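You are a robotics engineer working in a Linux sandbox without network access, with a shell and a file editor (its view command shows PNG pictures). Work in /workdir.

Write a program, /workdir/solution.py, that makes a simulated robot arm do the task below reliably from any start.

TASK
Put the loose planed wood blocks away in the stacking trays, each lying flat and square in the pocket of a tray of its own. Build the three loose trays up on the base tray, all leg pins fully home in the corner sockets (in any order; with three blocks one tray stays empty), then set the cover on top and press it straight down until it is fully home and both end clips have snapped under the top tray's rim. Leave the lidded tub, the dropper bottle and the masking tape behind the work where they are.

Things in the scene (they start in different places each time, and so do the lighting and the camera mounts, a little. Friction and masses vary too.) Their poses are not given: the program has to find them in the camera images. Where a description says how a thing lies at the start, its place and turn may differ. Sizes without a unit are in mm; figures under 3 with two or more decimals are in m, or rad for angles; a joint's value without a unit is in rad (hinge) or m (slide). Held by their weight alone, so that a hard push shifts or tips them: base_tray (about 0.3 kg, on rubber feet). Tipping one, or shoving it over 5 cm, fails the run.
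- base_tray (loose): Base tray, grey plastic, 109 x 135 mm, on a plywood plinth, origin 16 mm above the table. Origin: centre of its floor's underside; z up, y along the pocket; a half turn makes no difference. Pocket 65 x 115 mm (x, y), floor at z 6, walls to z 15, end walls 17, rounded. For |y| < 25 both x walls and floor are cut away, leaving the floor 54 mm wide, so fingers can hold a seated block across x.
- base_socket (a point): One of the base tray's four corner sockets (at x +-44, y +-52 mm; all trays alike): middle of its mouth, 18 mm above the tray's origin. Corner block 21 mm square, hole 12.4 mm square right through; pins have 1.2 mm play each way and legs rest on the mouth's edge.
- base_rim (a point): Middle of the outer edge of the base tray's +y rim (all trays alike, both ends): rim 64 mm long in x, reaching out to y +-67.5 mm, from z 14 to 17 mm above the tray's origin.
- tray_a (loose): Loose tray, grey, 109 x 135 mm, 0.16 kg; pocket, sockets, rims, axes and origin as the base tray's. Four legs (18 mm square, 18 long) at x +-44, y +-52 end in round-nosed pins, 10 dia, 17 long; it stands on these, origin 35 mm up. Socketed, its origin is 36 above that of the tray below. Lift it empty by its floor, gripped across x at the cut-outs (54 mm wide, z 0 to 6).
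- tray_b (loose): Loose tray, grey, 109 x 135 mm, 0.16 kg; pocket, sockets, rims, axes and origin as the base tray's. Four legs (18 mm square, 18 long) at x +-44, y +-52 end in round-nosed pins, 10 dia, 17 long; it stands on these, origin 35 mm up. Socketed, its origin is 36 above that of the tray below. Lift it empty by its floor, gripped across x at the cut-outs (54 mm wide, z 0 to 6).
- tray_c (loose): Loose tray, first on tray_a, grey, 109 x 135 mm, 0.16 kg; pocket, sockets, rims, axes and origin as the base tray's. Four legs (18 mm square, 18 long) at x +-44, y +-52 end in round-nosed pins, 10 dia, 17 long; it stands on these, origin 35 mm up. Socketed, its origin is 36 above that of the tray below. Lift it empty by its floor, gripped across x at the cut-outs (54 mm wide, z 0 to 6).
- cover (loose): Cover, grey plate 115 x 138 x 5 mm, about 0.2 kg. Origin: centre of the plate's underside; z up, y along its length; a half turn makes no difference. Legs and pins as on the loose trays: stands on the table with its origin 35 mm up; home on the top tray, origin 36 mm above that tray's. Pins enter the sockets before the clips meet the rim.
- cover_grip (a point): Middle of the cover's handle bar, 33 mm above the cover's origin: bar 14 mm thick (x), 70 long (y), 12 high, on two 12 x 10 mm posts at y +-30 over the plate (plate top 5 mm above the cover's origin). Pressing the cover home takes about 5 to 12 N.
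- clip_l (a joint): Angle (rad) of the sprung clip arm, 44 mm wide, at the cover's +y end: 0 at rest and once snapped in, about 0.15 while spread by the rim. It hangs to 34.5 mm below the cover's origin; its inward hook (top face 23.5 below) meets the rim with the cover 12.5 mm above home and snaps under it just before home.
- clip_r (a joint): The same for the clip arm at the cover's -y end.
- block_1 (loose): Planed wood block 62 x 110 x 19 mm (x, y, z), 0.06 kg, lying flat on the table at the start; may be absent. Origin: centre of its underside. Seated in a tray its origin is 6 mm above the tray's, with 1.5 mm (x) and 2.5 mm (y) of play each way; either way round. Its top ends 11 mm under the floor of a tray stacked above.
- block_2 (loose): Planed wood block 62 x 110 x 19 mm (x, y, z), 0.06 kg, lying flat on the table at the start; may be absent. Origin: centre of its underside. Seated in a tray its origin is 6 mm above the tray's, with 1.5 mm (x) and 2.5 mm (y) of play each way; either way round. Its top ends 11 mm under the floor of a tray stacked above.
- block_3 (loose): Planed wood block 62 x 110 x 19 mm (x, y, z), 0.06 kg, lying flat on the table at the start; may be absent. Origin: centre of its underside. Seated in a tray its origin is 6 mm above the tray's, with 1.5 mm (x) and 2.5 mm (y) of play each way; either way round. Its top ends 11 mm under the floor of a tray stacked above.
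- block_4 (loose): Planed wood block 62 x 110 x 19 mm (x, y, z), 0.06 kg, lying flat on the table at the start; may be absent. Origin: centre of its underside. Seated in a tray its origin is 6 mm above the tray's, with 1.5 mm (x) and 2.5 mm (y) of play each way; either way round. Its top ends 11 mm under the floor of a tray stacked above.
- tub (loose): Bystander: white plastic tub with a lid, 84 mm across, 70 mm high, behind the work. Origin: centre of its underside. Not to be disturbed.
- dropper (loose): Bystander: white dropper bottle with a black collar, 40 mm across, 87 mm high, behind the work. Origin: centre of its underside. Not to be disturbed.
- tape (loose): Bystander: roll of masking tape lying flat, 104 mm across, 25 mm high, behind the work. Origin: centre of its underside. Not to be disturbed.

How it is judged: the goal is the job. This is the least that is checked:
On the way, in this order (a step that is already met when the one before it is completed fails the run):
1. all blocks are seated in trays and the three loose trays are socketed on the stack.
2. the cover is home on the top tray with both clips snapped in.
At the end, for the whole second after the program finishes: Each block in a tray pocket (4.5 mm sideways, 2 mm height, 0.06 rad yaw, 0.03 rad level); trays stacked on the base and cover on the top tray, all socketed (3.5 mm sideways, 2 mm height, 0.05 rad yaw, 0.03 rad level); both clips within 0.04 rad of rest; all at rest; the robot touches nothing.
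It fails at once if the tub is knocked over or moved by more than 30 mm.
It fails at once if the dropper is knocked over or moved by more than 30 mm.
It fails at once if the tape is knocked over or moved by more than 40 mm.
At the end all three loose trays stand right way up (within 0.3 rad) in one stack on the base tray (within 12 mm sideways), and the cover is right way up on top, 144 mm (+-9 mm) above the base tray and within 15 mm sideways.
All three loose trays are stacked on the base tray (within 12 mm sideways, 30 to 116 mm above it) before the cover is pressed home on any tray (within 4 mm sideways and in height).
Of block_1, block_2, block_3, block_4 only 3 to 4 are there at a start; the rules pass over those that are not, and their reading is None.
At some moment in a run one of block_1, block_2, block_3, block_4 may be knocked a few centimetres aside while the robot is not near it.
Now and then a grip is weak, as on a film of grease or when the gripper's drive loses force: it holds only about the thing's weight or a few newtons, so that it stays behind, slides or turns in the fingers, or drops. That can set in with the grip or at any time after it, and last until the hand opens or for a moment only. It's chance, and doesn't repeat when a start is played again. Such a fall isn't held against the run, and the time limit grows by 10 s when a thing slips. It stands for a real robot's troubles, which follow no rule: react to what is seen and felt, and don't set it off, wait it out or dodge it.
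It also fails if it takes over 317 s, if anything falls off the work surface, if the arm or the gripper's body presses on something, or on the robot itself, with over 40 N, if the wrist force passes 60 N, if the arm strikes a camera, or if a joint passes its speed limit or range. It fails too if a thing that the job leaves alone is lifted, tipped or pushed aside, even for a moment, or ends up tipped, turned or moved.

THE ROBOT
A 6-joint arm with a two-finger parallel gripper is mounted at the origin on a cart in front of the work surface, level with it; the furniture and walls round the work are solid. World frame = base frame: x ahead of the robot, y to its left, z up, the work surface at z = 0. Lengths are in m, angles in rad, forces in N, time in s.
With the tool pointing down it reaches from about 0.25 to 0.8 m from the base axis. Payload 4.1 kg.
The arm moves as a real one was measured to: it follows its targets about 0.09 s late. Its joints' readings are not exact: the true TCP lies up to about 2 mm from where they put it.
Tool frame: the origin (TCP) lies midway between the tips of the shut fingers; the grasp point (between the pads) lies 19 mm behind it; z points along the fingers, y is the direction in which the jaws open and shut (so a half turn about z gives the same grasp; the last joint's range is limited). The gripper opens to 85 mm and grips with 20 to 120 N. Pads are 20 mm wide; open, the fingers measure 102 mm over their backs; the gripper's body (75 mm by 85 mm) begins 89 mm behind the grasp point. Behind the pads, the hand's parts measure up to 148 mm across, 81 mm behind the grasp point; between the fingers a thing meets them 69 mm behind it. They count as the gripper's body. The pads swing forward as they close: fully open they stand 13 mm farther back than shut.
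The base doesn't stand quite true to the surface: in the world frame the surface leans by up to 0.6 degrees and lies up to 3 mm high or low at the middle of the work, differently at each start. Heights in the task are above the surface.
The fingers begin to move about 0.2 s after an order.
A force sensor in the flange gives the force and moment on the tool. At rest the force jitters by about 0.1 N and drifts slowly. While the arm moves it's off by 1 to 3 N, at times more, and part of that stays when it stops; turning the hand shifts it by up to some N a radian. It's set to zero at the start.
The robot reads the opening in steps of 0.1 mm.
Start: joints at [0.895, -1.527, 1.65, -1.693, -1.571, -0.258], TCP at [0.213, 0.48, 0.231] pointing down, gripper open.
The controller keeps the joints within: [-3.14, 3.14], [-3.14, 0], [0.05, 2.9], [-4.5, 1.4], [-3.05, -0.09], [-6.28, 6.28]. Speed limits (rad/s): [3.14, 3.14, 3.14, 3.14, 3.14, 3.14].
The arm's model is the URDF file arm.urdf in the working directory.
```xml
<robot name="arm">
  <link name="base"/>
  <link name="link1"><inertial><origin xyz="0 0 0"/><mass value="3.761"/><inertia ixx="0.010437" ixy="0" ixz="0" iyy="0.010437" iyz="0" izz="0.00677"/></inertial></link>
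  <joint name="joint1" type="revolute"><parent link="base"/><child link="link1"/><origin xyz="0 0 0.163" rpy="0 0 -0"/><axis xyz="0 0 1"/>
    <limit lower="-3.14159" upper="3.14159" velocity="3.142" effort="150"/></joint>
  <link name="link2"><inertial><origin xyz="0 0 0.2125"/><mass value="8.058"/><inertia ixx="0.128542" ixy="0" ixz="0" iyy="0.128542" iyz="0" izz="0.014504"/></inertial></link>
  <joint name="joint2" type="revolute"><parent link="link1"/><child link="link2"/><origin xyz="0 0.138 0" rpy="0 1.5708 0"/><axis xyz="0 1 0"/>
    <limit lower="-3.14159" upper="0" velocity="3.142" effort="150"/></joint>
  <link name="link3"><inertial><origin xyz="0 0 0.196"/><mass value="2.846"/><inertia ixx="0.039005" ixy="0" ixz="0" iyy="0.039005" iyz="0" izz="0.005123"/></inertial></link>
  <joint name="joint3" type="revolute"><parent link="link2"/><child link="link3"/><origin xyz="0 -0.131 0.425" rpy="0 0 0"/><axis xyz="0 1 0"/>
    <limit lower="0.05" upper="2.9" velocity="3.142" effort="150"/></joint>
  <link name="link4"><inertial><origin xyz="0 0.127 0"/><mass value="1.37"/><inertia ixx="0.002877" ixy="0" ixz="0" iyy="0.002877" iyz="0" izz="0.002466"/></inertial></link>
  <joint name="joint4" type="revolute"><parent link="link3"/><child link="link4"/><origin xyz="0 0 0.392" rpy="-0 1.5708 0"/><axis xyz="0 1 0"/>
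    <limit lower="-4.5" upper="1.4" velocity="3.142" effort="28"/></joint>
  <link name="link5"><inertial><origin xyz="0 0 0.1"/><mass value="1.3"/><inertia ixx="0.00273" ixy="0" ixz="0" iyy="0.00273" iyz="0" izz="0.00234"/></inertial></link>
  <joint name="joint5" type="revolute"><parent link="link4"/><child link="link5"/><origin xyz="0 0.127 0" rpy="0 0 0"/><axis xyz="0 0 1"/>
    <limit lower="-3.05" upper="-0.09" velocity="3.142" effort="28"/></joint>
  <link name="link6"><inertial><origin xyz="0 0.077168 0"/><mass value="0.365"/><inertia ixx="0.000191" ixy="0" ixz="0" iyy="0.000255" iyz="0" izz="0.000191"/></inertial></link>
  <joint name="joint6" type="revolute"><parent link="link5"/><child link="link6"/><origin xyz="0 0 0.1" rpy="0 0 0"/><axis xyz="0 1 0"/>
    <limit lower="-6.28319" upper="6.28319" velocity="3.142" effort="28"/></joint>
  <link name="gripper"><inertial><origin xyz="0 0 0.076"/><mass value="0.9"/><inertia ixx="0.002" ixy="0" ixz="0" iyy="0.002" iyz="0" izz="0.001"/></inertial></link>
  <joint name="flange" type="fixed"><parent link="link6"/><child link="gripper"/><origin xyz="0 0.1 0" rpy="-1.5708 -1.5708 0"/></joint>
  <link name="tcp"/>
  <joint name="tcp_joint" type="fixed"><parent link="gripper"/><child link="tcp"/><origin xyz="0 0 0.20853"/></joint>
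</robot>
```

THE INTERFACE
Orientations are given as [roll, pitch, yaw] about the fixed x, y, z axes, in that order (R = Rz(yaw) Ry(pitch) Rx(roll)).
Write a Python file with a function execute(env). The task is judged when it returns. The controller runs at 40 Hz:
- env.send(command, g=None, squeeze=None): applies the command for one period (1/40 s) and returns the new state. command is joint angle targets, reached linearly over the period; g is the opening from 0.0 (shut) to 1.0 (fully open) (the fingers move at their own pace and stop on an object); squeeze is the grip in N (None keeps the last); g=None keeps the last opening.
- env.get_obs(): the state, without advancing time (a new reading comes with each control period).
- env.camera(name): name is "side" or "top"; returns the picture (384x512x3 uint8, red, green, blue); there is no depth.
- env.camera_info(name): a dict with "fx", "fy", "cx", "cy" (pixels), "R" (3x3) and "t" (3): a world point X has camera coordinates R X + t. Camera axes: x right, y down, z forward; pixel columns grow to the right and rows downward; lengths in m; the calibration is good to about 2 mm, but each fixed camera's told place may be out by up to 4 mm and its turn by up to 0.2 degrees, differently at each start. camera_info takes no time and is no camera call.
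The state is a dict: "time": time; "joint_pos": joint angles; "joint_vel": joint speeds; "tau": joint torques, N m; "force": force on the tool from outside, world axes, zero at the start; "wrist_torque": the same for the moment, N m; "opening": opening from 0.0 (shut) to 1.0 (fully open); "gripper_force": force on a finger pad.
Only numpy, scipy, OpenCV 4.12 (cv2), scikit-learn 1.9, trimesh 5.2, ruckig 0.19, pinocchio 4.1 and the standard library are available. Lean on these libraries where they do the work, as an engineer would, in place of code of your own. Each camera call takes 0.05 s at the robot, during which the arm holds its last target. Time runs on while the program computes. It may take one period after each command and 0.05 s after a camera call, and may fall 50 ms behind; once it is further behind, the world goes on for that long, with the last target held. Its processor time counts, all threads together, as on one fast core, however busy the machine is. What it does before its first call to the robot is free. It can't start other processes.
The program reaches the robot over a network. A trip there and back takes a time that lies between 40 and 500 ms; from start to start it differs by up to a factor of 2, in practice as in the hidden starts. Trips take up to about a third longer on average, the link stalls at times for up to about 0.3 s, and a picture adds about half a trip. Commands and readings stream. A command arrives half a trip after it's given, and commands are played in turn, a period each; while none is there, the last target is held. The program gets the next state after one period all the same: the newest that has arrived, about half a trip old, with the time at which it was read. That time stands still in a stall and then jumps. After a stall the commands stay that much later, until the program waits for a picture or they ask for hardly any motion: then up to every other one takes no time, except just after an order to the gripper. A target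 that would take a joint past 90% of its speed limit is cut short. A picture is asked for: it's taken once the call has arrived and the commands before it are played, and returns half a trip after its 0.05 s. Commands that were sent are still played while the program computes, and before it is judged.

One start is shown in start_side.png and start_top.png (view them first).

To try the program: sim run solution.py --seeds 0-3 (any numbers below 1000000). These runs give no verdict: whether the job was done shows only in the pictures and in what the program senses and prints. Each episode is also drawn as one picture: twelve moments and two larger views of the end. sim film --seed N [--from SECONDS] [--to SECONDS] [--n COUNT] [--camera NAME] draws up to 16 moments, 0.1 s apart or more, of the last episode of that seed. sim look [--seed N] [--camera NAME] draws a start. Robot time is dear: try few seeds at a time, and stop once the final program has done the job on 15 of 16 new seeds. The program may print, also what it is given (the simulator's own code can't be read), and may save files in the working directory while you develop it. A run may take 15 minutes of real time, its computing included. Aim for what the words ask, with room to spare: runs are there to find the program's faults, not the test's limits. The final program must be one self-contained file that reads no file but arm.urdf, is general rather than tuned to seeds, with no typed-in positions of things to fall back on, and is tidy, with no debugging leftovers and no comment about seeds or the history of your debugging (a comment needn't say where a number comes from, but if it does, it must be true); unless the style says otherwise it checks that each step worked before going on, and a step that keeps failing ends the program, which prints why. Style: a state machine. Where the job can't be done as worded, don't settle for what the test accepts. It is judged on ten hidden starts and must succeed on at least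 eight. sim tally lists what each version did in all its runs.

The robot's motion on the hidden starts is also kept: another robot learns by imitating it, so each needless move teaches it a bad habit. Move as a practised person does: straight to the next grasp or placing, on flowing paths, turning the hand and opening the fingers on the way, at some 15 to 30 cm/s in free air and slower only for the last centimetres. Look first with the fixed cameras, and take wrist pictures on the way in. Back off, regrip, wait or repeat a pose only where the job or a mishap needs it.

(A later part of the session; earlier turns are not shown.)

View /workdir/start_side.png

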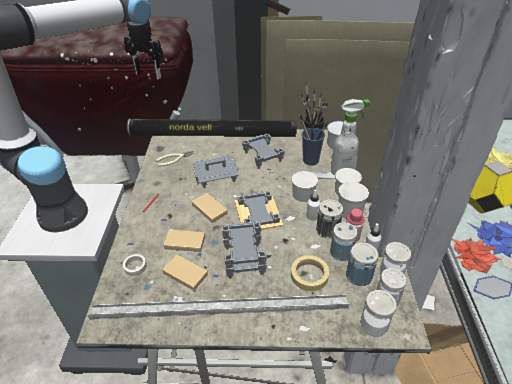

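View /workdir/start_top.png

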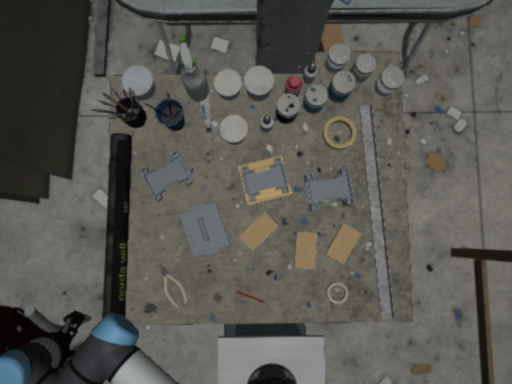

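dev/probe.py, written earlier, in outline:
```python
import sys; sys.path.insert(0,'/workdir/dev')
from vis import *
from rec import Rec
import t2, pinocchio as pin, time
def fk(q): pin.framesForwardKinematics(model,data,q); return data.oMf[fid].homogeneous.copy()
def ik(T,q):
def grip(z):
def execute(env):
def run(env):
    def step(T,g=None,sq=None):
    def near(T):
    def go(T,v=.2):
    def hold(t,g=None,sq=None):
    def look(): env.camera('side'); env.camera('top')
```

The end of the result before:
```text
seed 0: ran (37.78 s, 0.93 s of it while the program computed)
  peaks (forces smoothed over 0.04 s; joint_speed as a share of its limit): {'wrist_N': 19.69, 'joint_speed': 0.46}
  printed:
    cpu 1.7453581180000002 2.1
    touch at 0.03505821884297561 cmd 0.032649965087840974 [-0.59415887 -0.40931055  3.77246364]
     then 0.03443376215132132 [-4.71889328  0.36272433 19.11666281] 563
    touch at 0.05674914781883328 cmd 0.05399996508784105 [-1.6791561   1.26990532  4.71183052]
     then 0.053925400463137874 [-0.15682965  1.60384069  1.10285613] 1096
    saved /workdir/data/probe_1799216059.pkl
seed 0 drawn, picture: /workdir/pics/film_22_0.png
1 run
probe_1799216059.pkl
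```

```bash
cd /workdir; cat > dev/t5.py <<'E'
import sys,pickle; sys.path.insert(0,'dev')
from probe import *
d=pickle.load(open('data/probe_1799216059.pkl','rb'))
np.set_printoptions(precision=2,suppress=True,linewidth=200)
L=d['log']
for i in list(range(20,len(L),40))+list(range(528,600,3))+list(range(1056,1110,3))+list(range(170,235,3)):
    q,g,o=L[i]; T=fk(q); M=fk(o['joint_pos'])
    print(i,'%.3f'%o['time'],T[:3,3]*1e3,(M-T)[:3,3]*1e3,o['force'],o['wrist_torque'],g,'%.1f %.1f'%(o['opening']*85,o['gripper_force']))
rows=[]
for n in('side','top'):
    tiles=[]
    for nn,im,o,k in d['pics'][2:]:
        if nn!=n: continue
        c=Camera(n,d['info'][n]); u,v=c.project(fk(o['joint_pos'])[:3,3]).astype(int)
        r=45 if n=='side' else 70
        tiles.append(cv2.resize(im[v-r-15:v+r-15,u-r:u+r,::-1],(480,480),interpolation=cv2.INTER_CUBIC))
    tiles.append(tiles[0]*0); rows+=[np.hstack(tiles[:4]),np.hstack(tiles[4:8])]
cv2.imwrite('/tmp/a.png',np.vstack(rows))
E
python dev/t5.py
```

View /tmp/a.png

```text
20 2.125 [213.01 479.83 231.15] [-0.  0.  0.] [-0.03 -0.05 -0.12] [0.   0.   0.01] None 85.0 0.0
60 3.125 [230.72 400.28 218.59] [-12.73  57.31   9.04] [-0.22  0.89 -0.5 ] [ 0.07  0.02 -0.  ] None 85.0 0.0
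100 4.117 [294.87 112.1  173.09] [-29.28 132.77  21.09] [-0.2  -0.36  0.04] [0.04 0.02 0.  ] None 85.0 0.0
140 5.125 [ 356.55 -164.98  129.35] [-19.72  89.64  14.21] [-2.88 -0.02 -0.9 ] [-0.01  0.03  0.02] None 85.0 0.0
180 6.167 [ 371.14 -230.5   118.76] [-0.7   3.01  0.68] [-2.15  0.36 -0.03] [0.02 0.04 0.01] None 85.0 0.0
220 7.975 [ 371.14 -230.5    26.71] [0.   0.   2.29] [-1.97  0.34  0.04] [0.02 0.05 0.  ] None 85.0 0.0
260 8.967 [ 371.14 -230.5    -1.  ] [-0.02 -0.   -0.01] [-2.35 -0.14 -0.05] [-0.    0.09  0.01] 0.0 62.9 0.0
300 10.767 [ 371.14 -230.5    63.32] [ -0.14   0.14 -62.78] [-2.55  0.1  -1.28] [0.02 0.07 0.  ] None 60.4 21.9
340 11.750 [ 407.33 -190.52  109.28] [-32.14 -35.48  -0.29] [-2.2  -1.14 -0.77] [-0.05  0.1   0.02] None 60.4 21.9
380 12.767 [599.27  21.56 110.75] [-65.38 -72.54  -0.45] [-1.54  0.23 -0.72] [ 0.05  0.01 -0.  ] None 60.4 21.9
420 13.775 [631.96  57.68  62.31] [ 0.09  0.01 47.41] [-0.66 -0.17  0.45] [0.   0.01 0.01] None 60.4 21.9
460 15.550 [631.96  57.68  44.35] [-0.04  0.    1.59] [-0.7  -0.18 -0.68] [0.   0.02 0.01] None 60.4 21.9
500 16.542 [631.96  57.68  38.35] [-0.05  0.01  2.12] [-0.64  0.29 -0.57] [ 0.02  0.01 -0.  ] None 60.4 21.9
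540 17.517 [631.96  57.68  32.65] [ 0.19 -0.03  2.31] [-2.1  -0.13  5.25] [-0.08  0.27  0.01] None 60.4 22.4
580 18.542 [631.96  57.68  32.65] [ 1.07 -0.15  1.77] [-0.66  0.25  8.56] [-0.16 -0.47 -0.  ] 1.0 61.0 14.8
620 19.517 [631.96  57.68 133.67] [ -0.19   0.01 -68.73] [-0.34  0.01 -0.49] [ 0.02 -0.    0.  ] None 85.0 0.0
660 20.525 [570.61 170.31 142.69] [ 45.14 -82.87  -1.32] [ 0.31 -1.7  -0.03] [-0.09 -0.06 -0.01] None 85.0 0.0
700 21.542 [486.65 324.42 144.96] [  7.34 -13.44  -0.13] [ 2.55 -1.65  0.21] [-0.   -0.07 -0.03] None 85.0 0.0
740 23.367 [486.65 324.42  62.16] [ 0.    0.   12.84] [ 3.62 -2.31  0.29] [-0.07 -0.11 -0.04] None 85.0 0.0
780 24.392 [486.65 324.42  25.  ] [ 0.   -0.01 -0.  ] [ 2.76 -5.67  8.8 ] [-0.23  0.26 -0.01] 0.0 53.1 8.9
820 26.142 [486.65 324.42  89.32] [  0.26   0.13 -63.94] [ 4.18 -2.21  1.59] [ 0.01 -0.29 -0.01] None 52.2 25.9
860 27.108 [520.2  262.84 134.31] [-32.41  59.37   0.59] [ 3.73 -1.43 -1.74] [ 0.   -0.08 -0.03] None 52.0 26.4
900 28.142 [630.81  59.79 132.02] [-35.26  64.87   0.62] [ 1.72  0.56 -2.56] [-0.03 -0.07  0.01] None 52.0 26.4
940 30.033 [631.96  57.68  72.  ] [-0.08  0.01 -0.13] [-0.74  0.24 -1.29] [0.02 0.01 0.  ] None 52.0 26.4
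980 31.042 [631.96  57.68  67.65] [-0.08  0.01  2.01] [-0.57  0.01 -1.07] [0.03 0.02 0.  ] None 52.0 26.4
1020 32.042 [631.96  57.68  61.65] [-0.08  0.01  2.01] [-0.19  0.45 -1.04] [ 0.03  0.   -0.  ] None 52.0 26.4
1060 33.033 [631.96  57.68  55.65] [-0.08  0.01  2.61] [-1.01  0.12 -0.53] [0.05 0.01 0.  ] None 52.0 26.4
1100 34.025 [631.96  57.68  54.  ] [-0.07  0.24 -0.07] [-0.98  1.78 -0.33] [ 0.54  0.08 -0.03] 1.0 52.0 26.4
1140 35.042 [631.96  57.68  87.16] [ -0.07   0.01 -33.03] [-0.55  0.48  0.02] [ 0.02  0.02 -0.  ] None 85.0 0.0
528 17.242 [631.96  57.68  34.15] [-0.05  0.01  2.12] [-0.5   0.16 -0.39] [0.01 0.01 0.  ] None 60.4 21.9
531 17.317 [631.96  57.68  33.7 ] [-0.05  0.01  2.12] [-0.48 -0.02 -0.61] [ 0.02  0.02 -0.  ] None 60.4 21.9
534 17.358 [631.96  57.68  33.25] [-0.05  0.01  2.32] [-0.74 -0.16 -0.62] [0.02 0.01 0.  ] None 60.4 21.9
537 17.442 [631.96  57.68  32.8 ] [-0.01  0.    2.31] [-1.29 -0.18  1.96] [-0.03  0.14 -0.  ] None 60.4 22.2
540 17.517 [631.96  57.68  32.65] [ 0.19 -0.03  2.31] [-2.1  -0.13  5.25] [-0.08  0.27  0.01] None 60.4 22.4
543 17.608 [631.96  57.68  32.65] [ 0.43 -0.07  2.14] [-3.3   0.25  9.19] [-0.1   0.44  0.01] None 60.4 22.8
546 17.700 [631.96  57.68  32.65] [ 0.65 -0.1   1.97] [-4.31  0.1  13.38] [-0.12  0.65 -0.  ] None 60.4 23.2
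549 17.775 [631.96  57.68  32.65] [ 0.84 -0.13  1.84] [-5.31  0.42 16.93] [-0.15  0.87 -0.  ] None 60.4 23.5
552 17.833 [631.96  57.68  32.65] [ 0.98 -0.14  1.78] [-6.27  0.59 18.98] [-0.15  1.02 -0.01] None 60.4 23.7
555 17.900 [631.96  57.68  32.65] [ 1.06 -0.14  1.78] [-5.28  0.57 18.53] [-0.16  0.79 -0.01] None 60.4 23.6
558 17.950 [631.96  57.68  32.65] [ 1.08 -0.15  1.78] [-5.4   0.53 18.5 ] [-0.16  0.82 -0.01] None 60.4 23.6
561 18.067 [631.96  57.68  32.65] [ 1.08 -0.15  1.78] [-5.39  0.63 18.68] [-0.17  0.82 -0.01] None 60.4 23.6
564 18.142 [631.96  57.68  32.65] [ 1.08 -0.15  1.78] [-5.3   0.31 18.74] [-0.16  0.81 -0.  ] 1.0 60.4 23.6
567 18.217 [631.96  57.68  32.65] [ 1.08 -0.15  1.78] [-5.23  0.41 18.52] [-0.14  0.81 -0.01] 1.0 60.4 23.6
570 18.292 [631.96  57.68  32.65] [ 1.08 -0.15  1.78] [-5.27  0.53 18.44] [-0.16  0.81  0.  ] 1.0 60.4 23.6
573 18.367 [631.96  57.68  32.65] [ 1.08 -0.15  1.78] [-5.44  0.38 18.51] [-0.17  0.82 -0.01] 1.0 60.4 23.6
576 18.375 [631.96  57.68  32.65] [ 1.08 -0.15  1.78] [-5.47  0.59 18.55] [-0.16  0.81 -0.01] 1.0 60.4 23.6
579 18.517 [631.96  57.68  32.65] [ 1.08 -0.15  1.78] [-5.26  0.4  18.55] [-0.16  0.82 -0.01] 1.0 60.4 23.6
582 18.600 [631.96  57.68  32.65] [ 0.27 -0.02  0.64] [-1.37  0.25 -0.47] [0.01 0.06 0.01] 1.0 68.8 0.0
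585 18.675 [631.96  57.68  32.65] [ 0.01 -0.    0.1 ] [-0.71  0.28 -0.17] [0.01 0.02 0.  ] 1.0 79.9 0.0
588 18.750 [631.96  57.68  32.65] [ 0.01 -0.    0.03] [-0.8   0.23 -0.43] [0.01 0.02 0.  ] 1.0 85.0 0.0
591 18.825 [631.96  57.68  32.65] [ 0.   -0.    0.01] [-0.71  0.09 -0.45] [0.02 0.01 0.01] 1.0 85.0 0.0
594 18.875 [631.96  57.68  32.65] [ 0.   -0.    0.01] [-0.9   0.15 -0.45] [0.01 0.02 0.01] 1.0 85.0 0.0
597 18.975 [631.96  57.68  33.36] [-0.   -0.   -0.71] [-1.01  0.1  -0.42] [0.01 0.02 0.02] None 85.0 0.0
1056 32.917 [631.96  57.68  56.25] [-0.08  0.01  2.71] [-0.98 -0.01 -0.75] [ 0.02  0.03 -0.  ] None 52.0 26.4
1059 32.992 [631.96  57.68  55.8 ] [-0.08  0.01  2.71] [-0.89 -0.01 -0.7 ] [0.03 0.02 0.01] None 52.0 26.4
1062 33.083 [631.96  57.68  55.35] [-0.08  0.02  2.62] [-0.77  0.28 -0.23] [0.07 0.03 0.  ] None 52.0 26.4
1065 33.158 [631.96  57.68  54.9 ] [-0.06  0.03  2.64] [-0.74  0.69 -0.05] [0.12 0.07 0.  ] None 52.0 26.4
1068 33.225 [631.96  57.68  54.45] [-0.05  0.05  2.74] [-1.08  0.63  0.85] [0.18 0.16 0.02] None 52.0 26.5
1071 33.317 [631.96  57.68  54.  ] [-0.03  0.13  2.75] [-2.42  1.31  3.46] [ 0.46  0.53 -0.  ] None 52.0 26.7
1074 33.375 [631.96  57.68  54.  ] [-0.03  0.22  2.49] [-3.37  2.4   5.24] [ 0.65  0.83 -0.02] None 52.0 26.9
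1077 33.442 [631.96  57.68  54.  ] [-0.01  0.3   2.23] [-4.52  2.85  7.63] [0.8  1.17 0.03] None 52.0 27.1
1080 33.525 [631.96  57.68  54.  ] [0.1  0.34 1.94] [-4.09  3.2   7.78] [0.88 1.   0.02] None 52.0 27.1
1083 33.600 [631.96  57.68  54.  ] [0.09 0.37 1.37] [-1.36  2.27  2.2 ] [ 0.74  0.34 -0.  ] None 52.0 26.6
1086 33.692 [631.96  57.68  54.  ] [-0.06  0.25  0.45] [-0.86  2.07 -0.32] [ 0.54  0.07 -0.  ] None 52.0 26.4
1089 33.758 [631.96  57.68  54.  ] [-0.07  0.25  0.06] [-0.75  2.03 -0.35] [ 0.55  0.05 -0.01] None 52.0 26.4
1092 33.833 [631.96  57.68  54.  ] [-0.08  0.25 -0.07] [-0.56  1.91 -0.33] [ 0.53  0.07 -0.02] None 52.0 26.4
1095 33.917 [631.96  57.68  54.  ] [-0.08  0.24 -0.07] [-0.9   1.64 -0.15] [ 0.53  0.07 -0.02] None 52.0 26.4
1098 33.975 [631.96  57.68  54.  ] [-0.08  0.24 -0.07] [-0.76  1.71 -0.34] [ 0.53  0.09 -0.01] 1.0 52.0 26.4
1101 34.033 [631.96  57.68  54.  ] [-0.07  0.24 -0.07] [-1.04  1.96 -0.27] [ 0.53  0.09 -0.01] 1.0 52.0 26.4
1104 34.108 [631.96  57.68  54.  ] [-0.07  0.24 -0.07] [-1.    2.1  -0.19] [ 0.53  0.08 -0.01] 1.0 52.0 26.4
1107 34.208 [631.96  57.68  54.  ] [-0.08  0.24 -0.08] [-0.8   1.89 -0.1 ] [ 0.53  0.09 -0.02] 1.0 52.0 26.4
170 5.908 [ 370.95 -229.67  119.13] [-3.48 15.56  2.42] [-1.75 -0.25  0.01] [-0.03  0.05  0.01] None 85.0 0.0
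173 5.967 [ 371.09 -230.29  119.03] [-2.68 11.95  1.85] [-1.47 -0.15  0.51] [-0.02  0.06  0.  ] None 85.0 0.0
176 6.025 [ 371.13 -230.49  119.  ] [-1.95  8.65  1.33] [-2.03  0.68  0.07] [0.   0.05 0.  ] None 85.0 0.0
179 6.133 [ 371.14 -230.5   118.97] [-0.92  4.01  0.63] [-2.27  0.13 -0.5 ] [-0.01  0.05  0.  ] None 85.0 0.0
182 6.217 [ 371.14 -230.5   117.27] [-0.43  1.83  2.03] [-1.82 -0.26 -0.13] [-0.01  0.03  0.  ] None 85.0 0.0
185 6.283 [ 371.14 -230.5   111.19] [-0.2   0.81  7.92] [-2.25  0.25 -0.59] [-0.01  0.04  0.  ] None 85.0 0.0
188 6.358 [ 371.14 -230.5   100.11] [-0.06  0.21 18.91] [-1.76  0.39 -0.38] [0.01 0.04 0.  ] None 85.0 0.0
191 6.442 [ 371.14 -230.5    85.12] [ 0.01 -0.01 33.72] [-1.95  0.61 -0.03] [ 0.02  0.05 -0.01] None 85.0 0.0
194 6.517 [ 371.14 -230.5    68.39] [ 0.08 -0.09 48.52] [-2.39  0.05  0.55] [0.03 0.06 0.01] None 85.0 0.0
197 6.583 [ 371.14 -230.5    52.54] [ 0.21 -0.23 59.45] [-2.29  0.08  1.22] [0.03 0.05 0.01] None 85.0 0.0
200 6.617 [ 371.14 -230.5    39.97] [ 0.24 -0.26 68.13] [-2.22  0.62  1.27] [0.04 0.06 0.01] None 85.0 0.0
203 6.692 [ 371.14 -230.5    32.19] [ 0.27 -0.3  63.82] [-0.7   0.35  1.1 ] [0.01 0.04 0.01] None 85.0 0.0
206 6.800 [ 371.14 -230.5    29.24] [ 0.19 -0.21 44.05] [-2.44 -0.01 -0.17] [ 0.03  0.06 -0.01] None 85.0 0.0
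209 6.892 [ 371.14 -230.5    29.  ] [ 0.03 -0.04 24.95] [-1.89 -0.18  0.73] [ 0.02  0.06 -0.  ] None 85.0 0.0
212 6.967 [ 371.14 -230.5    29.  ] [-0.12  0.12 12.29] [-2.23 -0.05 -0.92] [0.01 0.05 0.02] None 85.0 0.0
215 7.025 [ 371.14 -230.5    29.  ] [-0.21  0.22  5.56] [-1.84 -0.36 -1.39] [0.   0.04 0.01] None 85.0 0.0
218 7.925 [ 371.14 -230.5    28.65] [ 0.   -0.    0.35] [-1.88  0.43  0.24] [0.03 0.05 0.  ] None 85.0 0.0
221 8.000 [ 371.14 -230.5    24.95] [0.   0.   4.05] [-1.84  0.54  0.15] [0.02 0.05 0.  ] None 85.0 0.0
224 8.083 [ 371.14 -230.5    17.1 ] [ 0.   0.  11.9] [-1.7   0.4   0.08] [ 0.03  0.05 -0.  ] None 85.0 0.0
227 8.158 [ 371.14 -230.5     7.95] [ 0.   -0.   21.03] [-1.88  0.36  0.28] [0.02 0.04 0.01] None 85.0 0.0
230 8.217 [ 371.14 -230.5     1.29] [ 0.07 -0.07 27.25] [-2.17  0.41  1.03] [ 0.02  0.06 -0.01] None 85.0 0.0
233 8.292 [ 371.14 -230.5    -0.95] [ 0.11 -0.1  26.43] [-1.71  0.01 -0.23] [-0.01  0.05  0.01] None 85.0 0.0
```

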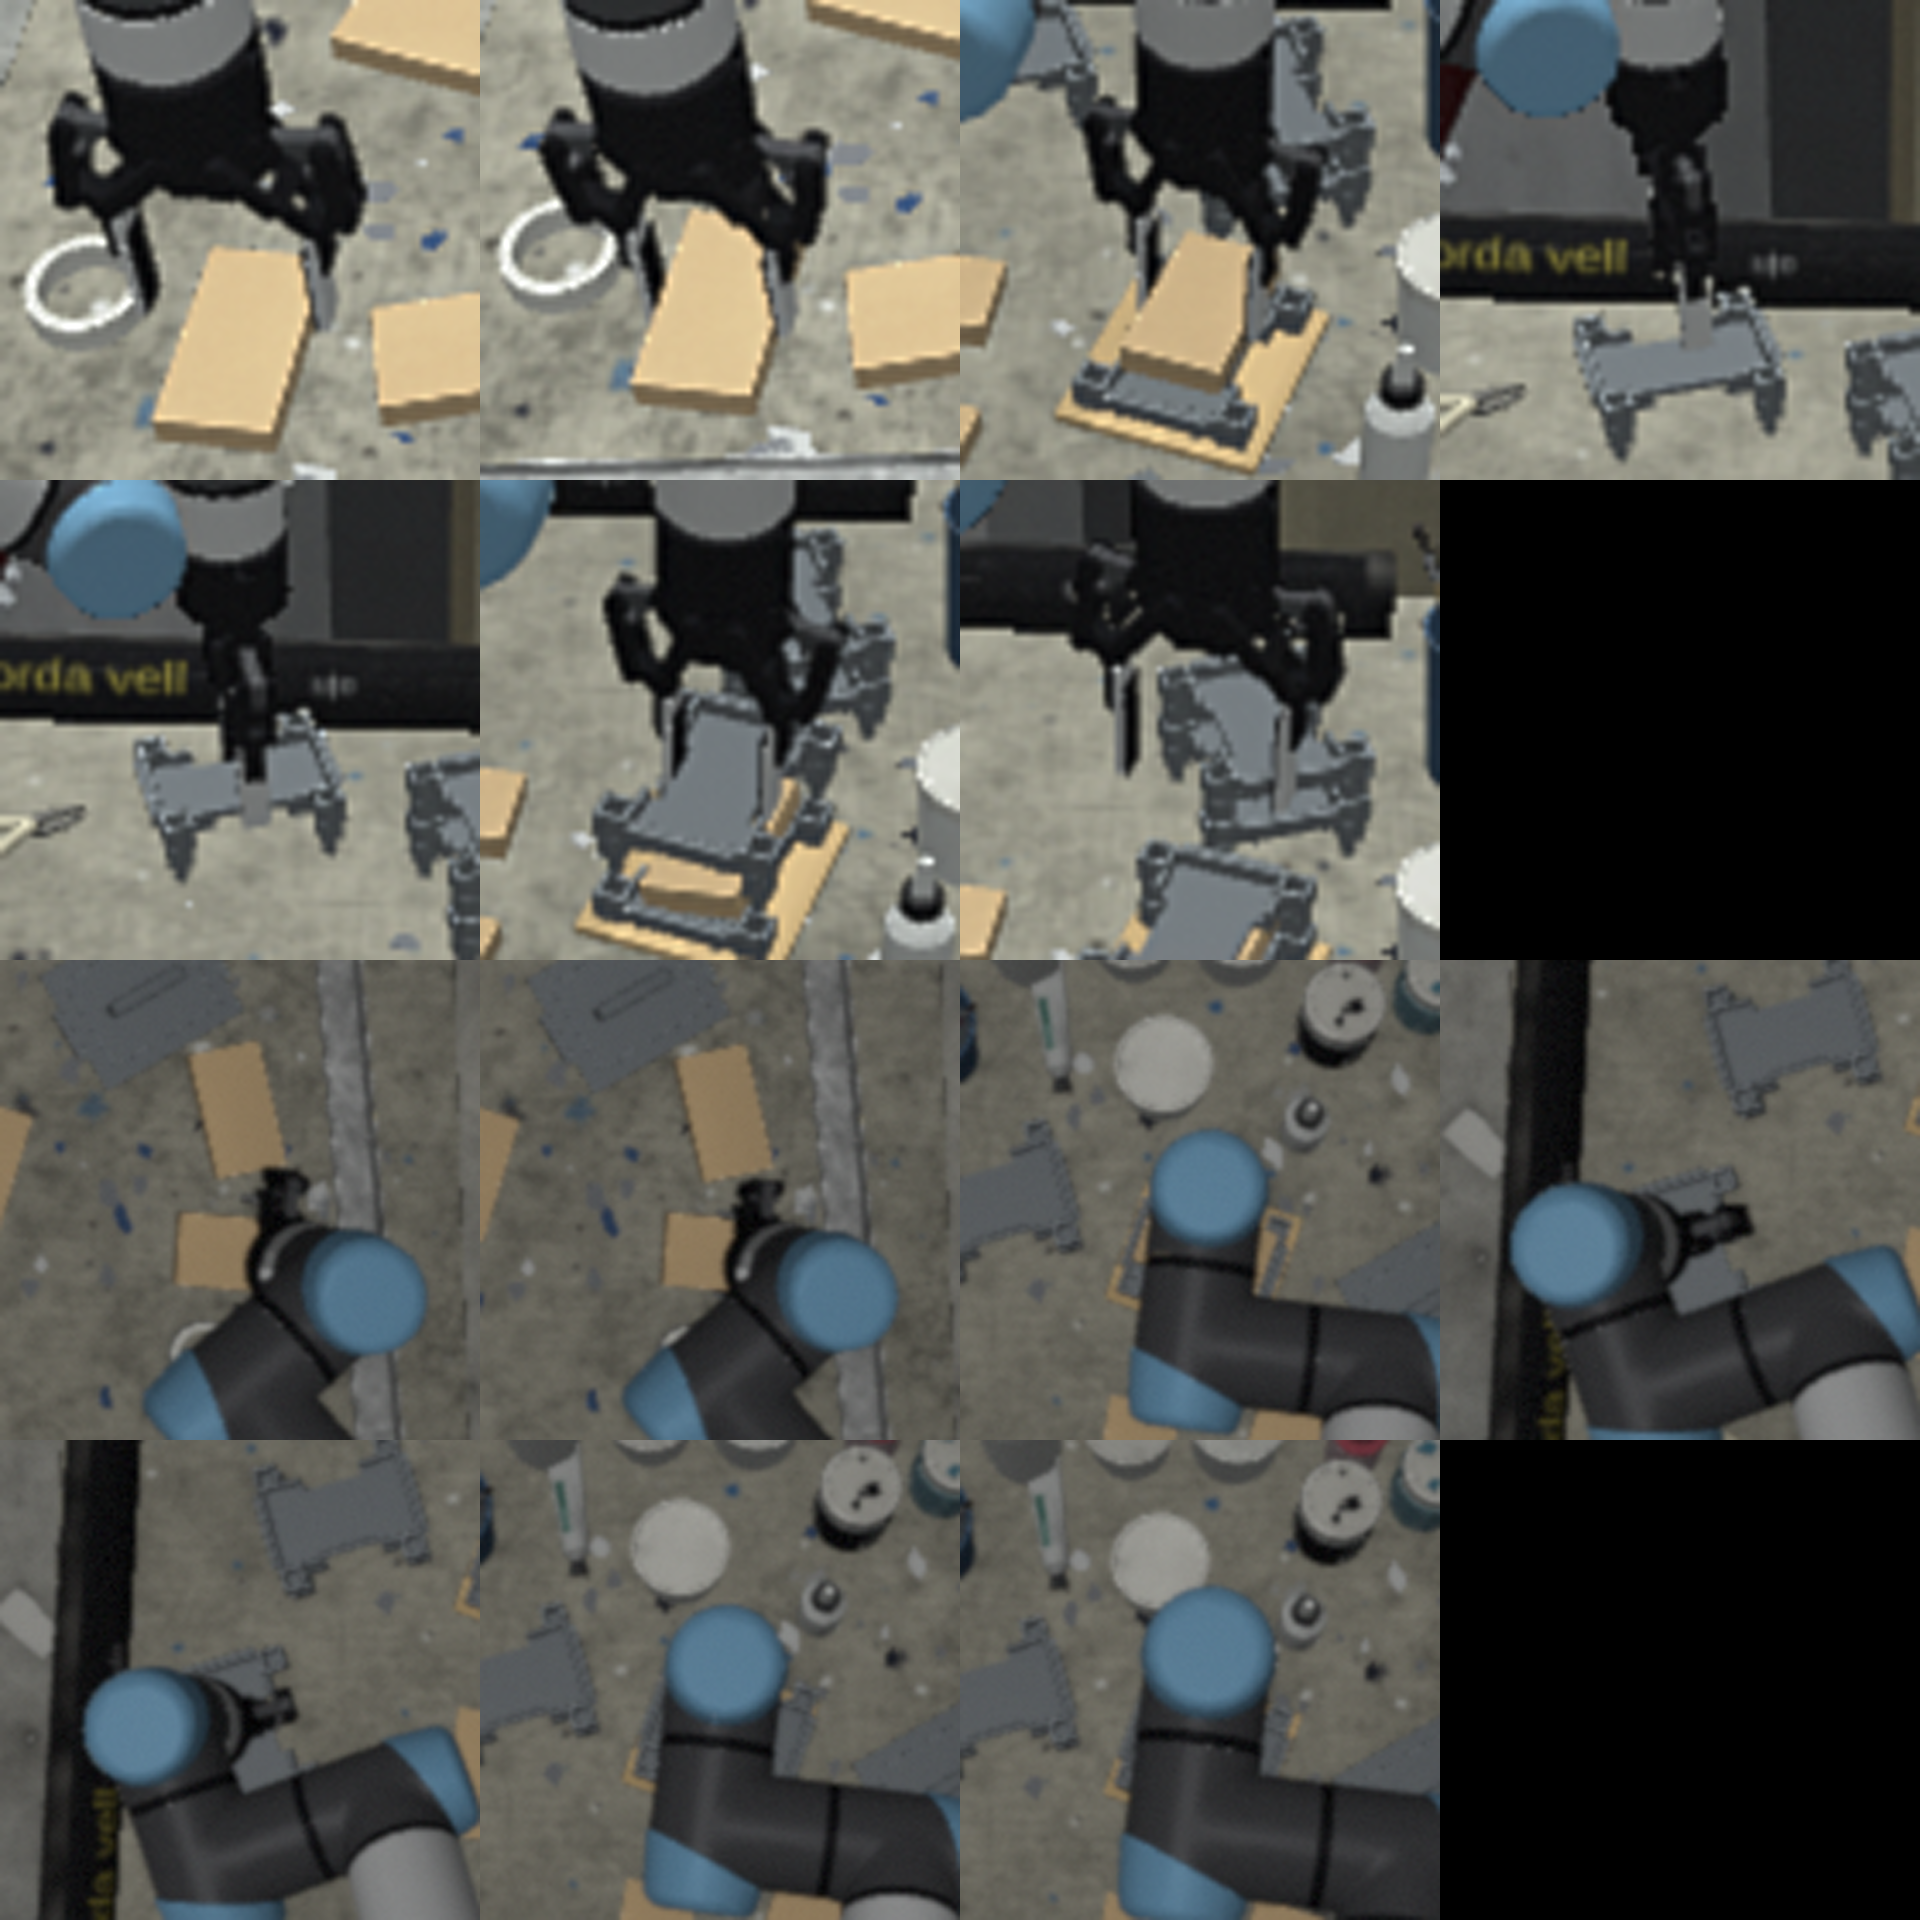

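```bash
cd /workdir; cat > solution.py <<'E'
"""Pack wood blocks into stacking trays, stack the trays and clip the cover on.

Parts are located by rendering box models of them and comparing with the pictures. The two
cameras are first made to agree with each other on the parts they both see. Each carried part
is measured again just above its seat, so that camera and arm errors cancel, and is lowered
under a force guard. The state machine is the class Job.
"""
import copy
import itertools
from dataclasses import dataclass
from enum import Enum, auto

import cv2
import numpy as np
import pinocchio as pin
import ruckig
from scipy.optimize import least_squares, linear_sum_assignment

cv2.setNumThreads(1)

MM = 1e-3
DT = 1 / 40
FULL_OPENING = 85 * MM


class Failure(Exception):
    """The job cannot be finished; the message says why."""


# ---------------------------------------------------------------------------------- poses

def pose(x=0., y=0., z=0., yaw=0.):
    return nudged(np.eye(4), [x, y, z, 0, 0, yaw])


def nudged(T, twist):
    """T shifted by twist[:3] and turned about its own origin by twist[3:], in world axes."""
    twist = np.asarray(twist, float)
    out = T.copy()
    out[:3, :3] = pin.exp3(twist[3:]) @ T[:3, :3]
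    out[:3, 3] += twist[:3]
    return out


def offset(T, T0):
    """The twist that nudges T0 to T."""
    return np.r_[T[:3, 3] - T0[:3, 3], pin.log3(T[:3, :3] @ T0[:3, :3].T)]


def raised(T, height):
    return pose(z=height) @ T


def apply(T, points):
    return points @ T[:3, :3].T + T[:3, 3]


def yaw_of(T):
    return np.arctan2(T[1, 0], T[0, 0])


def facing(T, other):
    """T or its half turn, whichever is nearer to the other pose."""
    return T if T[:3, 0] @ other[:3, 0] >= 0 else T @ pose(yaw=np.pi)


def misfit(T, T0):
    """Size of each component of T's offset from T0, in T0's axes, half turns apart."""
    return np.abs(offset(np.linalg.inv(T0) @ facing(T, T0), np.eye(4)))


def spread(T, sigmas):
    """Covariance, in world axes, of a twist with these deviations in the axes of T."""
    turn = np.kron(np.eye(2), T[:3, :3])
    return turn @ np.diag(np.square(sigmas)) @ turn.T


# --------------------------------------------------------------------------------- shapes

PLASTIC, ROUNDED, WOOD, PLYWOOD, ROBOT = range(5)
CORNERS = np.array(list(itertools.product((0, 3), (1, 4), (2, 5))))


def boxes(material, *spans):
    """Rows (low corner, high corner, material) from spans in mm, mirrored in x and in y."""
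    rows = set()
    for (x0, x1, y0, y1, z0, z1), sx, sy in itertools.product(spans, (MM, -MM), (MM, -MM)):
        xs, ys = sorted((sx * x0, sx * x1)), sorted((sy * y0, sy * y1))
        rows.add((xs[0], ys[0], z0 * MM, xs[1], ys[1], z1 * MM, material))
    return np.array(sorted(rows))


def corners(shape):
    return shape[:, CORNERS].reshape(-1, 3)


def face_points(shape, column):
    """Points about 8 mm apart on the low (column 2) or high (column 5) z face of each box."""
    def row(a, b):
        return np.linspace(a, b, int((b - a) / (8 * MM)) + 2)
    return np.array([(x, y, b[column]) for b in shape
                     for x in row(b[0], b[3]) for y in row(b[1], b[4])])


def pad_retreat(opening):
    """How far the fingertips stand behind the TCP at this opening."""
    return 13 * MM * (max(opening - 10 * MM, 0) / (FULL_OPENING - 10 * MM)) ** 2.2


def hand_shape(opening):
    half, tip = opening / 2 / MM, -pad_retreat(opening) / MM
    return boxes(ROBOT, (-11, 11, half, half + 8.5, tip - 50, tip),
                 (-14, 14, half - 2, half + 16, tip - 66, tip - 50),
                 (-19, 19, half - 10, half + 31.5, tip - 95, tip - 66),
                 (-19, 19, -68, 68, -140, -95), (-38, 38, -43, 43, -209, -108))


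FRAME = np.vstack([
    boxes(PLASTIC, (-27, 27, -25, 25, 0, 6), (-32.5, 32.5, 25, 57.5, 0, 6),
          (-32, 32, 62, 67.5, 14, 17),
          (33.5, 37.8, 41.5, 62.5, 0, 18), (50.2, 54.5, 41.5, 62.5, 0, 18),
          (37.8, 50.2, 41.5, 45.8, 0, 18), (37.8, 50.2, 58.2, 62.5, 0, 18)),
    boxes(ROUNDED, (32.5, 37.5, 25, 57.5, 0, 14.5), (-33.5, 33.5, 57.5, 62, 0, 17))])
LEGS = boxes(PLASTIC, (35.5, 52.5, 43.5, 60.5, -18, 0), (40.3, 47.7, 48.3, 55.7, -33, -18))
LINK_SHAPES = {'link2': boxes(ROBOT, (-65, 65, -70, 70, -65, 490)),
               'link3': boxes(ROBOT, (-55, 55, -55, 55, -60, 440)),
               'link4': boxes(ROBOT, (-45, 45, -130, 130, -45, 45)),
               'link5': boxes(ROBOT, (-45, 45, -45, 45, -65, 100)),
               'link6': boxes(ROBOT, (-45, 45, -100, 100, -45, 45))}
TRAY_PITCH = 36 * MM


@dataclass(eq=False)
class Kind:
    name: str
    shape: np.ndarray
    rest: float          # height of the origin when it stands on the table
    face: float          # height of its broad top face above the origin
    width: float = 0.    # size between the fingers
    tips: float = 0.     # height of the gripping fingertips above the origin
    seat: float = 0.     # height of the origin, when seated, above that of the tray below
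    entry: float = 0.    # height above the seat at which it meets that tray
    squeeze: float = 30.

    def __post_init__(self):
        self.top_points = face_points(self.shape[self.shape[:, 5] > 0], 5)
        self.half_size = self.shape[:, 3:5].max(0)


BLOCK = Kind('block', boxes(WOOD, (-31, 31, -55, 55, 0, 19)), rest=0., face=19 * MM,
             width=62 * MM, tips=5 * MM, seat=6 * MM, entry=11 * MM)
TRAY = Kind('tray', np.vstack([FRAME, LEGS]), rest=35 * MM, face=6 * MM,
            width=54 * MM, tips=-6 * MM, seat=TRAY_PITCH, entry=17 * MM)
COVER = Kind('cover',
             np.vstack([LEGS, boxes(ROUNDED, (-7, 7, -35, 35, 27, 39)),
                        boxes(PLASTIC, (-57, 57, -69, 69, 0, 5), (-6, 6, 25, 35, 5, 27),
                              (-22, 22, 69, 74, -34.5, 4))]),
             rest=35 * MM, face=5 * MM, width=14 * MM, tips=15 * MM, seat=TRAY_PITCH,
             entry=17 * MM, squeeze=45.)
BASE = Kind('base tray',
            np.vstack([FRAME, boxes(PLASTIC, (37, 51, 45, 59, 0, 1)),
                       boxes(PLYWOOD, (-62.5, 62.5, -70, 70, -12, -5.5))]),
            rest=16 * MM, face=6 * MM)
TRAY_PAIR = Kind('pair of trays',
                 np.vstack([TRAY.shape, TRAY.shape - TRAY_PITCH * np.array([0, 0, 1, 0, 0, 1, 0])]),
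                 rest=TRAY.rest + TRAY_PITCH, face=-5 * MM)


@dataclass(eq=False)
class Part:
    kind: Kind
    T: np.ndarray

    @property
    def body(self):
        return self.kind.shape, self.T

    @property
    def outline(self):
        return apply(self.T, corners(self.kind.shape))

    def gap(self, points):
        """Least distance of the points from this part and the space under it."""
        shape = self.kind.shape
        local = apply(np.linalg.inv(self.T), points)[:, None]
        beside = np.maximum(shape[:, :2] - local[..., :2], local[..., :2] - shape[:, 3:5])
        return np.maximum(beside.max(-1), local[..., 2] - shape[:, 5]).min()


# ------------------------------------------------------------------- rendering and fitting

IMAGE_SIZE = np.array([512, 384])
SHADES = 1 + 2 * (ROBOT + 1)    # background, then the side and the top of each material
SIDE_SHADE = .47                # brightness of a side face relative to a top face
COLOUR_SCALE = 15.              # colour error at which a pixel begins to count as an outlier
PIXEL_NOISE = 25.
MODEL_ERROR = np.diag(np.square([.2 * MM] * 3 + [.005] * 3))
MIN_VISIBLE = .3
MAX_MISMATCH = .55


class Camera:
    def __init__(self, name, info):
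        self.name = name
        self.f = np.array([info['fx'], info['fy']])
        self.c = np.array([info['cx'], info['cy']])
        self.R = np.array(info['R'])
        self.centre = -self.R.T @ np.array(info['t'])
        self.blur = {'top': .72, 'side': .58}[name]
        self.plate = None       # the picture as it would be without the parts

    def corrected(self, twist):
        out = copy.copy(self)
        out.centre, out.R = self.centre + twist[:3], pin.exp3(twist[3:]) @ self.R
        return out

    def project(self, points):
        p = (points - self.centre) @ self.R.T
        return p[..., :2] / p[..., 2:] * self.f + self.c

    def slide(self, point, z):
        """The point at height z on the line of sight through the given point."""
        ray = point - self.centre
        return self.centre + ray * (z - self.centre[2]) / ray[2]

    def window(self, bodies, margin):
        uv = self.project(np.vstack([apply(T, corners(shape)) for shape, T in bodies]))
        low = np.clip(np.floor(uv.min(0)) - margin, 0, IMAGE_SIZE - 4).astype(int)
        return low, np.clip(np.ceil(uv.max(0)) + margin + 1, low + 4, IMAGE_SIZE).astype(int)

    def shades(self, bodies):
        """Whole-picture map of the shade that the bodies show in each pixel."""
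        return Canvas(self, np.zeros(2, int), IMAGE_SIZE, 1).render(bodies)[1]

    def learn_plate(self, image, bodies, margin):
        hole = cv2.dilate(self.shades(bodies), np.ones((2 * margin + 1,) * 2))[..., None] > 0
        known = np.float32(~hole).repeat(3, -1)
        total, weight = (cv2.blur(a, (11, 11)) + .01 * cv2.blur(a, (71, 71))
                         for a in (cv2.medianBlur(image, 9) * known, known))
        self.plate = np.where(hole, total / (weight + 1e-9), image).astype(np.float32)


@dataclass
class View:
    """A picture, and the bodies of the robot when it was taken."""
    camera: Camera
    image: np.ndarray
    robot: list


class Canvas:
    """Ray caster for a window of a camera's picture, with `fine` samples per pixel each way."""

    def __init__(self, camera, low, high, fine):
        self.camera, self.low, self.fine = camera, low, fine
        self.size = tuple(high - low)
        self.crop = np.s_[low[1]:high[1], low[0]:high[0]]
        x, y = ((low[i] - .5 + (np.arange(self.size[i] * fine) + .5) / fine - camera.c[i])
                / camera.f[i] for i in (0, 1))
        R = camera.R[..., None, None]
        self.rays = np.float32(R[0] * x + R[1] * y[:, None] + R[2])

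    def render(self, bodies, onto=None):
        """Depth and shade of every sample."""
        size = self.rays.shape[1:]
        depth, shade = ((np.full(size, 9, np.float32), np.zeros(size, np.uint8))
                        if onto is None else (a.copy() for a in onto))
        for shape, T in bodies:
            uv = (self.camera.project(apply(T, shape[:, CORNERS])) - self.low + .5) * self.fine
            low = np.maximum(uv.min(1).astype(int) - 1, 0)
            high = np.minimum(uv.max(1).astype(int) + 2, size[::-1])
            in_window = np.flatnonzero((high > low).all(1))
            if not len(in_window):
                continue
            eye = (self.camera.centre - T[:3, 3]) @ T[:3, :3]
            inverse = 1 / (np.tensordot(np.float32(T[:3, :3].T), self.rays, 1) + 1e-12)
            planes = np.float32(shape[:, :6] - np.tile(eye, 2))[..., None, None]
            for i in in_window:
                patch = np.s_[..., low[i, 1]:high[i, 1], low[i, 0]:high[i, 0]]
                a, b = planes[i, :3] * inverse[patch], planes[i, 3:] * inverse[patch]
                entries = np.minimum(a, b)
                entry = entries.max(0)
                hit = (entry < np.maximum(a, b).min(0)) & (entry < depth[patch])
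                np.copyto(depth[patch], entry, where=hit)
                np.copyto(shade[patch], (entries[2] == entry) + np.uint8(1 + 2 * shape[i, 6]),
                          where=hit)
        return depth, shade

    def pixels(self, samples, blur):
        coarse = cv2.resize(np.float32(samples), self.size, interpolation=cv2.INTER_AREA)
        return cv2.GaussianBlur(coarse, (0, 0), blur)


class Match:
    """Compares a picture with a rigid group of bodies drawn among the other bodies.

    After `compare`, `gain` says how much better the picture is explained with the group than
    without it, and `mismatch` is the share of that difference which stays unexplained.
    """

    def __init__(self, view, bodies, others, fine=3, margin=7):
        camera = view.camera
        self.members = [(shape, np.linalg.inv(bodies[0][1]) @ T) for shape, T in bodies]
        self.canvas = canvas = Canvas(camera, *camera.window(bodies, margin), fine)
        self.image, self.plate = np.float32(view.image[canvas.crop]), camera.plate[canvas.crop]
        self.fine_plate = cv2.resize(self.plate, None, fx=fine, fy=fine)
        self.scene = canvas.render(others + view.robot)
        alone = canvas.render(bodies)[0]
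        self.visible = (alone < self.scene[0]).sum() / max((alone < 9).sum(), 1)
        self.gain, self.mismatch = 0., 1.

    def compare(self, T, soften=0.):
        """Normal equations for the twist that improves T, the pose of the first body."""
        canvas = self.canvas
        depth, shade = canvas.render([(s, T @ rel) for s, rel in self.members], self.scene)
        own = depth < self.scene[0]
        blur = np.hypot(canvas.camera.blur, soften)
        image, plate = (cv2.GaussianBlur(a, (0, 0), soften) if soften else a
                        for a in (self.image, self.plate))
        used = ((cv2.dilate(canvas.pixels(own, blur), np.ones((3, 3))) > .05)
                & (canvas.pixels(shade > 2 * ROBOT, blur) < .1))
        if used.sum() < 30:
            self.gain, self.mismatch = 0., 1.
            return np.zeros((6, 6)), np.zeros(6)
        image, plate = image[used], plate[used]

        shown = [i for i in np.flatnonzero(np.bincount(shade.ravel())) if 0 < i <= 2 * ROBOT]
        cover = np.stack([canvas.pixels(shade == i, blur)[used] for i in shown], -1)
        target = image - plate * (1 - cover.sum(1, keepdims=True))
        palette = np.zeros((SHADES, 3), np.float32)
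        palette[shown], weight = self._fit_colours(cover, target, shown)
        residual = target - cover @ palette[shown]

        def paint(shades):
            return np.where((shades == 0)[..., None], self.fine_plate, palette[shades])

        without = image - canvas.pixels(paint(self.scene[1]), blur)[used]
        cost, cost_without = (np.log1p((r ** 2).mean(1) / COLOUR_SCALE ** 2).sum()
                              for r in (residual, without))
        self.gain, self.mismatch = cost_without - cost, cost / cost_without
        J = self._jacobian(T, paint(shade), depth, shade, own, used, blur)
        weighted = J.T * np.repeat(weight, 3) / PIXEL_NOISE ** 2
        return weighted @ J, weighted @ residual.ravel()

    @staticmethod
    def _fit_colours(cover, target, shown):
        """Robust colour of each shade, with side faces drawn towards SIDE_SHADE times the top."""
        tie = .01 * np.eye(len(shown))
        for j, i in enumerate(shown):
            if i % 2 and i + 1 in shown:
                tie[j, j:j + 2] = 2, -2 * SIDE_SHADE
        weight = np.ones(len(cover))
        for _ in range(2):
            weighted = cover.T * weight
            colours = np.linalg.solve(weighted @ cover + tie.T @ tie, weighted @ target)
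            weight = 1 / (1 + ((target - cover @ colours) ** 2).mean(1) / COLOUR_SCALE ** 2)
        return colours, weight

    def _jacobian(self, T, painted, depth, shade, own, used, blur):
        """Change of the used pixels with a twist: only edges in front on the group move."""
        canvas, camera = self.canvas, self.canvas.camera
        z = (canvas.pixels(depth * own, blur + 1) / (canvas.pixels(own, blur + 1) + 1e-9))[used]
        z = np.where(z > .1, z, np.linalg.norm(T[:3, 3] - camera.centre))[:, None]
        rows, columns = np.nonzero(used)
        rays = ((np.c_[columns, rows] + canvas.low - camera.c) / camera.f) @ camera.R[:2]
        rays += camera.R[2]
        lever = camera.centre + rays * z - T[:3, 3]
        J = 0
        for axis, (a, b) in enumerate([(np.s_[:, :-1], np.s_[:, 1:]), (np.s_[:-1], np.s_[1:])]):
            edge = np.where(depth[a] < depth[b], own[a], own[b]) & (shade[a] != shade[b])
            jump = (painted[b] - painted[a]) * edge[..., None]
            slope = np.zeros_like(painted)
            slope[a] += jump
            slope[b] += jump
            slope = canvas.pixels(slope, blur)[used] * canvas.fine / 2
            flow = camera.R[axis] - np.outer(rays @ camera.R[axis], camera.R[2])
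            flow *= camera.f[axis] / z
            J = J - slope[..., None] * np.hstack([flow, np.cross(lever, flow)])[:, None]
        return J.reshape(-1, 6)


COARSE = (2., 1.5, 1., .5)
FINE = (.8, 0., 0.)


def fit(matches, expected, covariance, softenings):
    """Gauss-Newton fit of a pose to the pictures, given a Gaussian prior."""
    T, prior = expected, np.linalg.inv(covariance)
    for soften in softenings:
        H, g = prior.copy(), -prior @ offset(T, expected)
        for match in matches:
            seen_H, seen_g = match.compare(T, soften)
            doubt = np.linalg.inv(np.eye(6) + seen_H @ MODEL_ERROR)
            H, g = H + doubt @ seen_H, g + doubt @ seen_g
        T = nudged(T, np.linalg.solve(H, g))
    return T


def sliding(T, distance, turn):
    """Prior for a part that keeps its height and level."""
    return spread(T, [distance, distance, 1e-5, 1e-5, 1e-5, turn])


def agree(matches):
    return max(match.mismatch for match in matches) < MAX_MISMATCH


# ---------------------------------------------------------------------------- coarse search

CELL = 4 * MM
GRID = np.stack(np.meshgrid(np.arange(.2, .8, CELL), np.arange(-.4, .5, CELL), indexing='ij'), -1)
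YAWS = np.linspace(0, np.pi, 24, endpoint=False)


def stencil(shape, yaw):
    """Filter that responds to the shape's plan: its inside less a ring around it."""
    axis = np.arange(-26, 27) * CELL
    p = np.stack(np.meshgrid(axis, axis, indexing='ij'), -1) @ pose(yaw=yaw)[:2, :2]
    gap = np.maximum(shape[:, None, None, :2] - p, p - shape[:, None, None, 3:5]).max(-1).min(0)
    inside, ring = gap < 0, (gap > 2 * MM) & (gap < 14 * MM)
    return np.float32(inside / inside.sum() - ring / ring.sum())


STENCILS = {kind: [stencil(kind.shape, yaw) for yaw in YAWS] for kind in (BLOCK, TRAY, COVER)}


def plan_view(camera, image, z):
    uv = camera.project(np.dstack([GRID, np.full(GRID.shape[:2], z)]))
    return cv2.remap(np.float32(image), np.float32(uv), None, cv2.INTER_LINEAR)


def colour_cues(camera, image):
    """How much each pixel looks like wood and like grey plastic, judged against the table."""
    smooth = cv2.GaussianBlur(np.float32(image), (0, 0), .6) + 1
    light = smooth.mean(-1)
    warmth = (smooth[..., 0] - smooth[..., 2]) / light
    middle = np.s_[30:-30, 40:-40]
    warmth -= np.median(plan_view(camera, warmth, 0)[middle])
    light /= np.median(plan_view(camera, light, 0)[middle])
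    wood = np.clip((warmth - .12) / .1, 0, 1) * np.clip((light - .85) / .15, 0, 1)
    cool = np.clip((-warmth - .02) / .05, 0, 1)
    dark = np.clip((.8 - light) / .2, 0, 1) * (warmth < .1)
    return wood, np.maximum(cool, dark) * (light > .25) * (light < 1.45)


class Response:
    """A stencil's best score and turn at every place of a plan view."""

    def __init__(self, plan, kind):
        scores = np.stack([cv2.filter2D(plan, -1, s) for s in STENCILS[kind]])
        self.score, self.yaw = scores.max(0), YAWS[scores.argmax(0)]

    def best(self, where):
        cell = np.unravel_index(np.where(where, self.score, -9).argmax(), self.score.shape)
        return self.score[cell], GRID[cell], self.yaw[cell]

    def peaks(self, count, apart, where=True):
        found = []
        for _ in range(count):
            found.append(self.best(where))
            where = where & ~around(found[-1][1], apart)
        return found


def around(xy, radius):
    return np.linalg.norm(GRID - xy, axis=-1) < radius


# ---------------------------------------------------------------------------------- scene

SEAT_TOLERANCE = np.array([4 * MM, 4.5 * MM, 4 * MM, .05, .06, .06])
CRUISE_HEIGHT = 95 * MM     # clears the bystanders
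CRUISE_MARGIN = 22 * MM


class Scene:
    """Where the table and the parts are, in the frame on which the two cameras agree."""

    def __init__(self, views):
        self.plane = np.zeros(3)    # table height = plane . (1, x, y)
        self.parts = self._detect(*views)
        self._calibrate(views)
        for pair in [part for part in self.parts if part.kind is TRAY_PAIR]:
            pair.kind = TRAY
            self.parts.append(Part(TRAY, pair.T @ pose(z=-TRAY_PITCH)))
        self.base = next(part for part in self.parts if part.kind is BASE)
        self.clear_spots = [Part(part.kind, self.standing(part.kind, part.T))
                            for part in self.parts if part is not self.base]

    def standing(self, kind, T):
        """The pose of this kind of part standing on the table at the place and turn of T."""
        x, y = T[:2, 3]
        level = pose(x, y, self.plane @ [1, x, y] + kind.rest, yaw_of(T))
        return nudged(level, [0, 0, 0, self.plane[2], -self.plane[1], 0])

    def bodies(self, but=()):
        return [part.body for part in self.parts if part not in but]

    # Survey

    @staticmethod
    def _detect(top, side):
        """Rough poses from the top picture; the side picture tells the grey parts apart."""
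        wood, grey = colour_cues(top.camera, top.image)
        peaks = Response(plan_view(top.camera, wood, BLOCK.face), BLOCK).peaks(4, .05)
        parts = [Part(BLOCK, pose(*xy, 0, yaw)) for score, xy, yaw in peaks if score > .6]
        if len(parts) < 3:
            raise Failure(f'only {len(parts)} blocks can be seen')
        on_plinth = plan_view(top.camera, grey - wood, BASE.rest + BASE.face)
        _, base_xy, yaw = Response(on_plinth, TRAY).best(True)
        parts.append(Part(BASE, pose(*base_xy, BASE.rest, yaw)))

        level = TRAY.rest + TRAY.face
        plan = plan_view(top.camera, grey, level)
        trays, covers = Response(plan, TRAY), Response(plan, COVER)
        places = []
        for _, place, _ in trays.peaks(5, .1, ~around(base_xy, .1)):
            options = []
            for kind, response in (TRAY, trays), (TRAY_PAIR, trays), (COVER, covers):
                _, xy, yaw = response.best(around(place, .04))
                x, y, _ = top.camera.slide(np.r_[xy, level], kind.rest + kind.face)
                options.append(Part(kind, pose(x, y, kind.rest, yaw)))
            places.append(options)
        known = [part.body for part in parts]
        for view in top, side:
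            view.camera.learn_plate(view.image, known + [p.body for ps in places for p in ps], 4)

        def evidence(part):
            match = Match(side, [part.body], known, fine=1)
            fit([match], part.T, sliding(part.T, .02, .3), COARSE)
            return match.gain / match.mismatch

        rows, columns = linear_sum_assignment(
            [[np.log1p(max(evidence(part), 0)) for part in options] for options in places], True)
        return parts + [places[i][j] for i, j in zip(rows, columns)]

    def _fit_each(self, view):
        """The parts as this camera alone places them on a true table."""
        parts = [copy.copy(part) for part in self.parts]
        for softenings, fine in (COARSE, 2), ((.5, 0., 0., 0.), 3):
            for part in parts:
                match = Match(view, [part.body], [p.body for p in parts if p is not part], fine)
                part.T = fit([match], part.T, sliding(part.T, .02, .3), softenings)
            view.camera.learn_plate(view.image, [part.body for part in parts], 2)
        return parts

    def _calibrate(self, views):
        """Bundle adjustment of both camera poses, the table plane and the parts' places."""
        fits = [self._fit_each(view) for view in views]
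        centres = [np.array([apply(p.T, np.r_[0, 0, p.kind.face]) for p in ps]) for ps in fits]
        seen = [view.camera.project(points) for view, points in zip(views, centres)]
        middle = centres[0][:, :2].mean(0)
        sigmas = np.r_[np.tile([2 * MM] * 3 + [.0015] * 3, 2), 1.8 * MM, .005, .005]

        def residuals(x):
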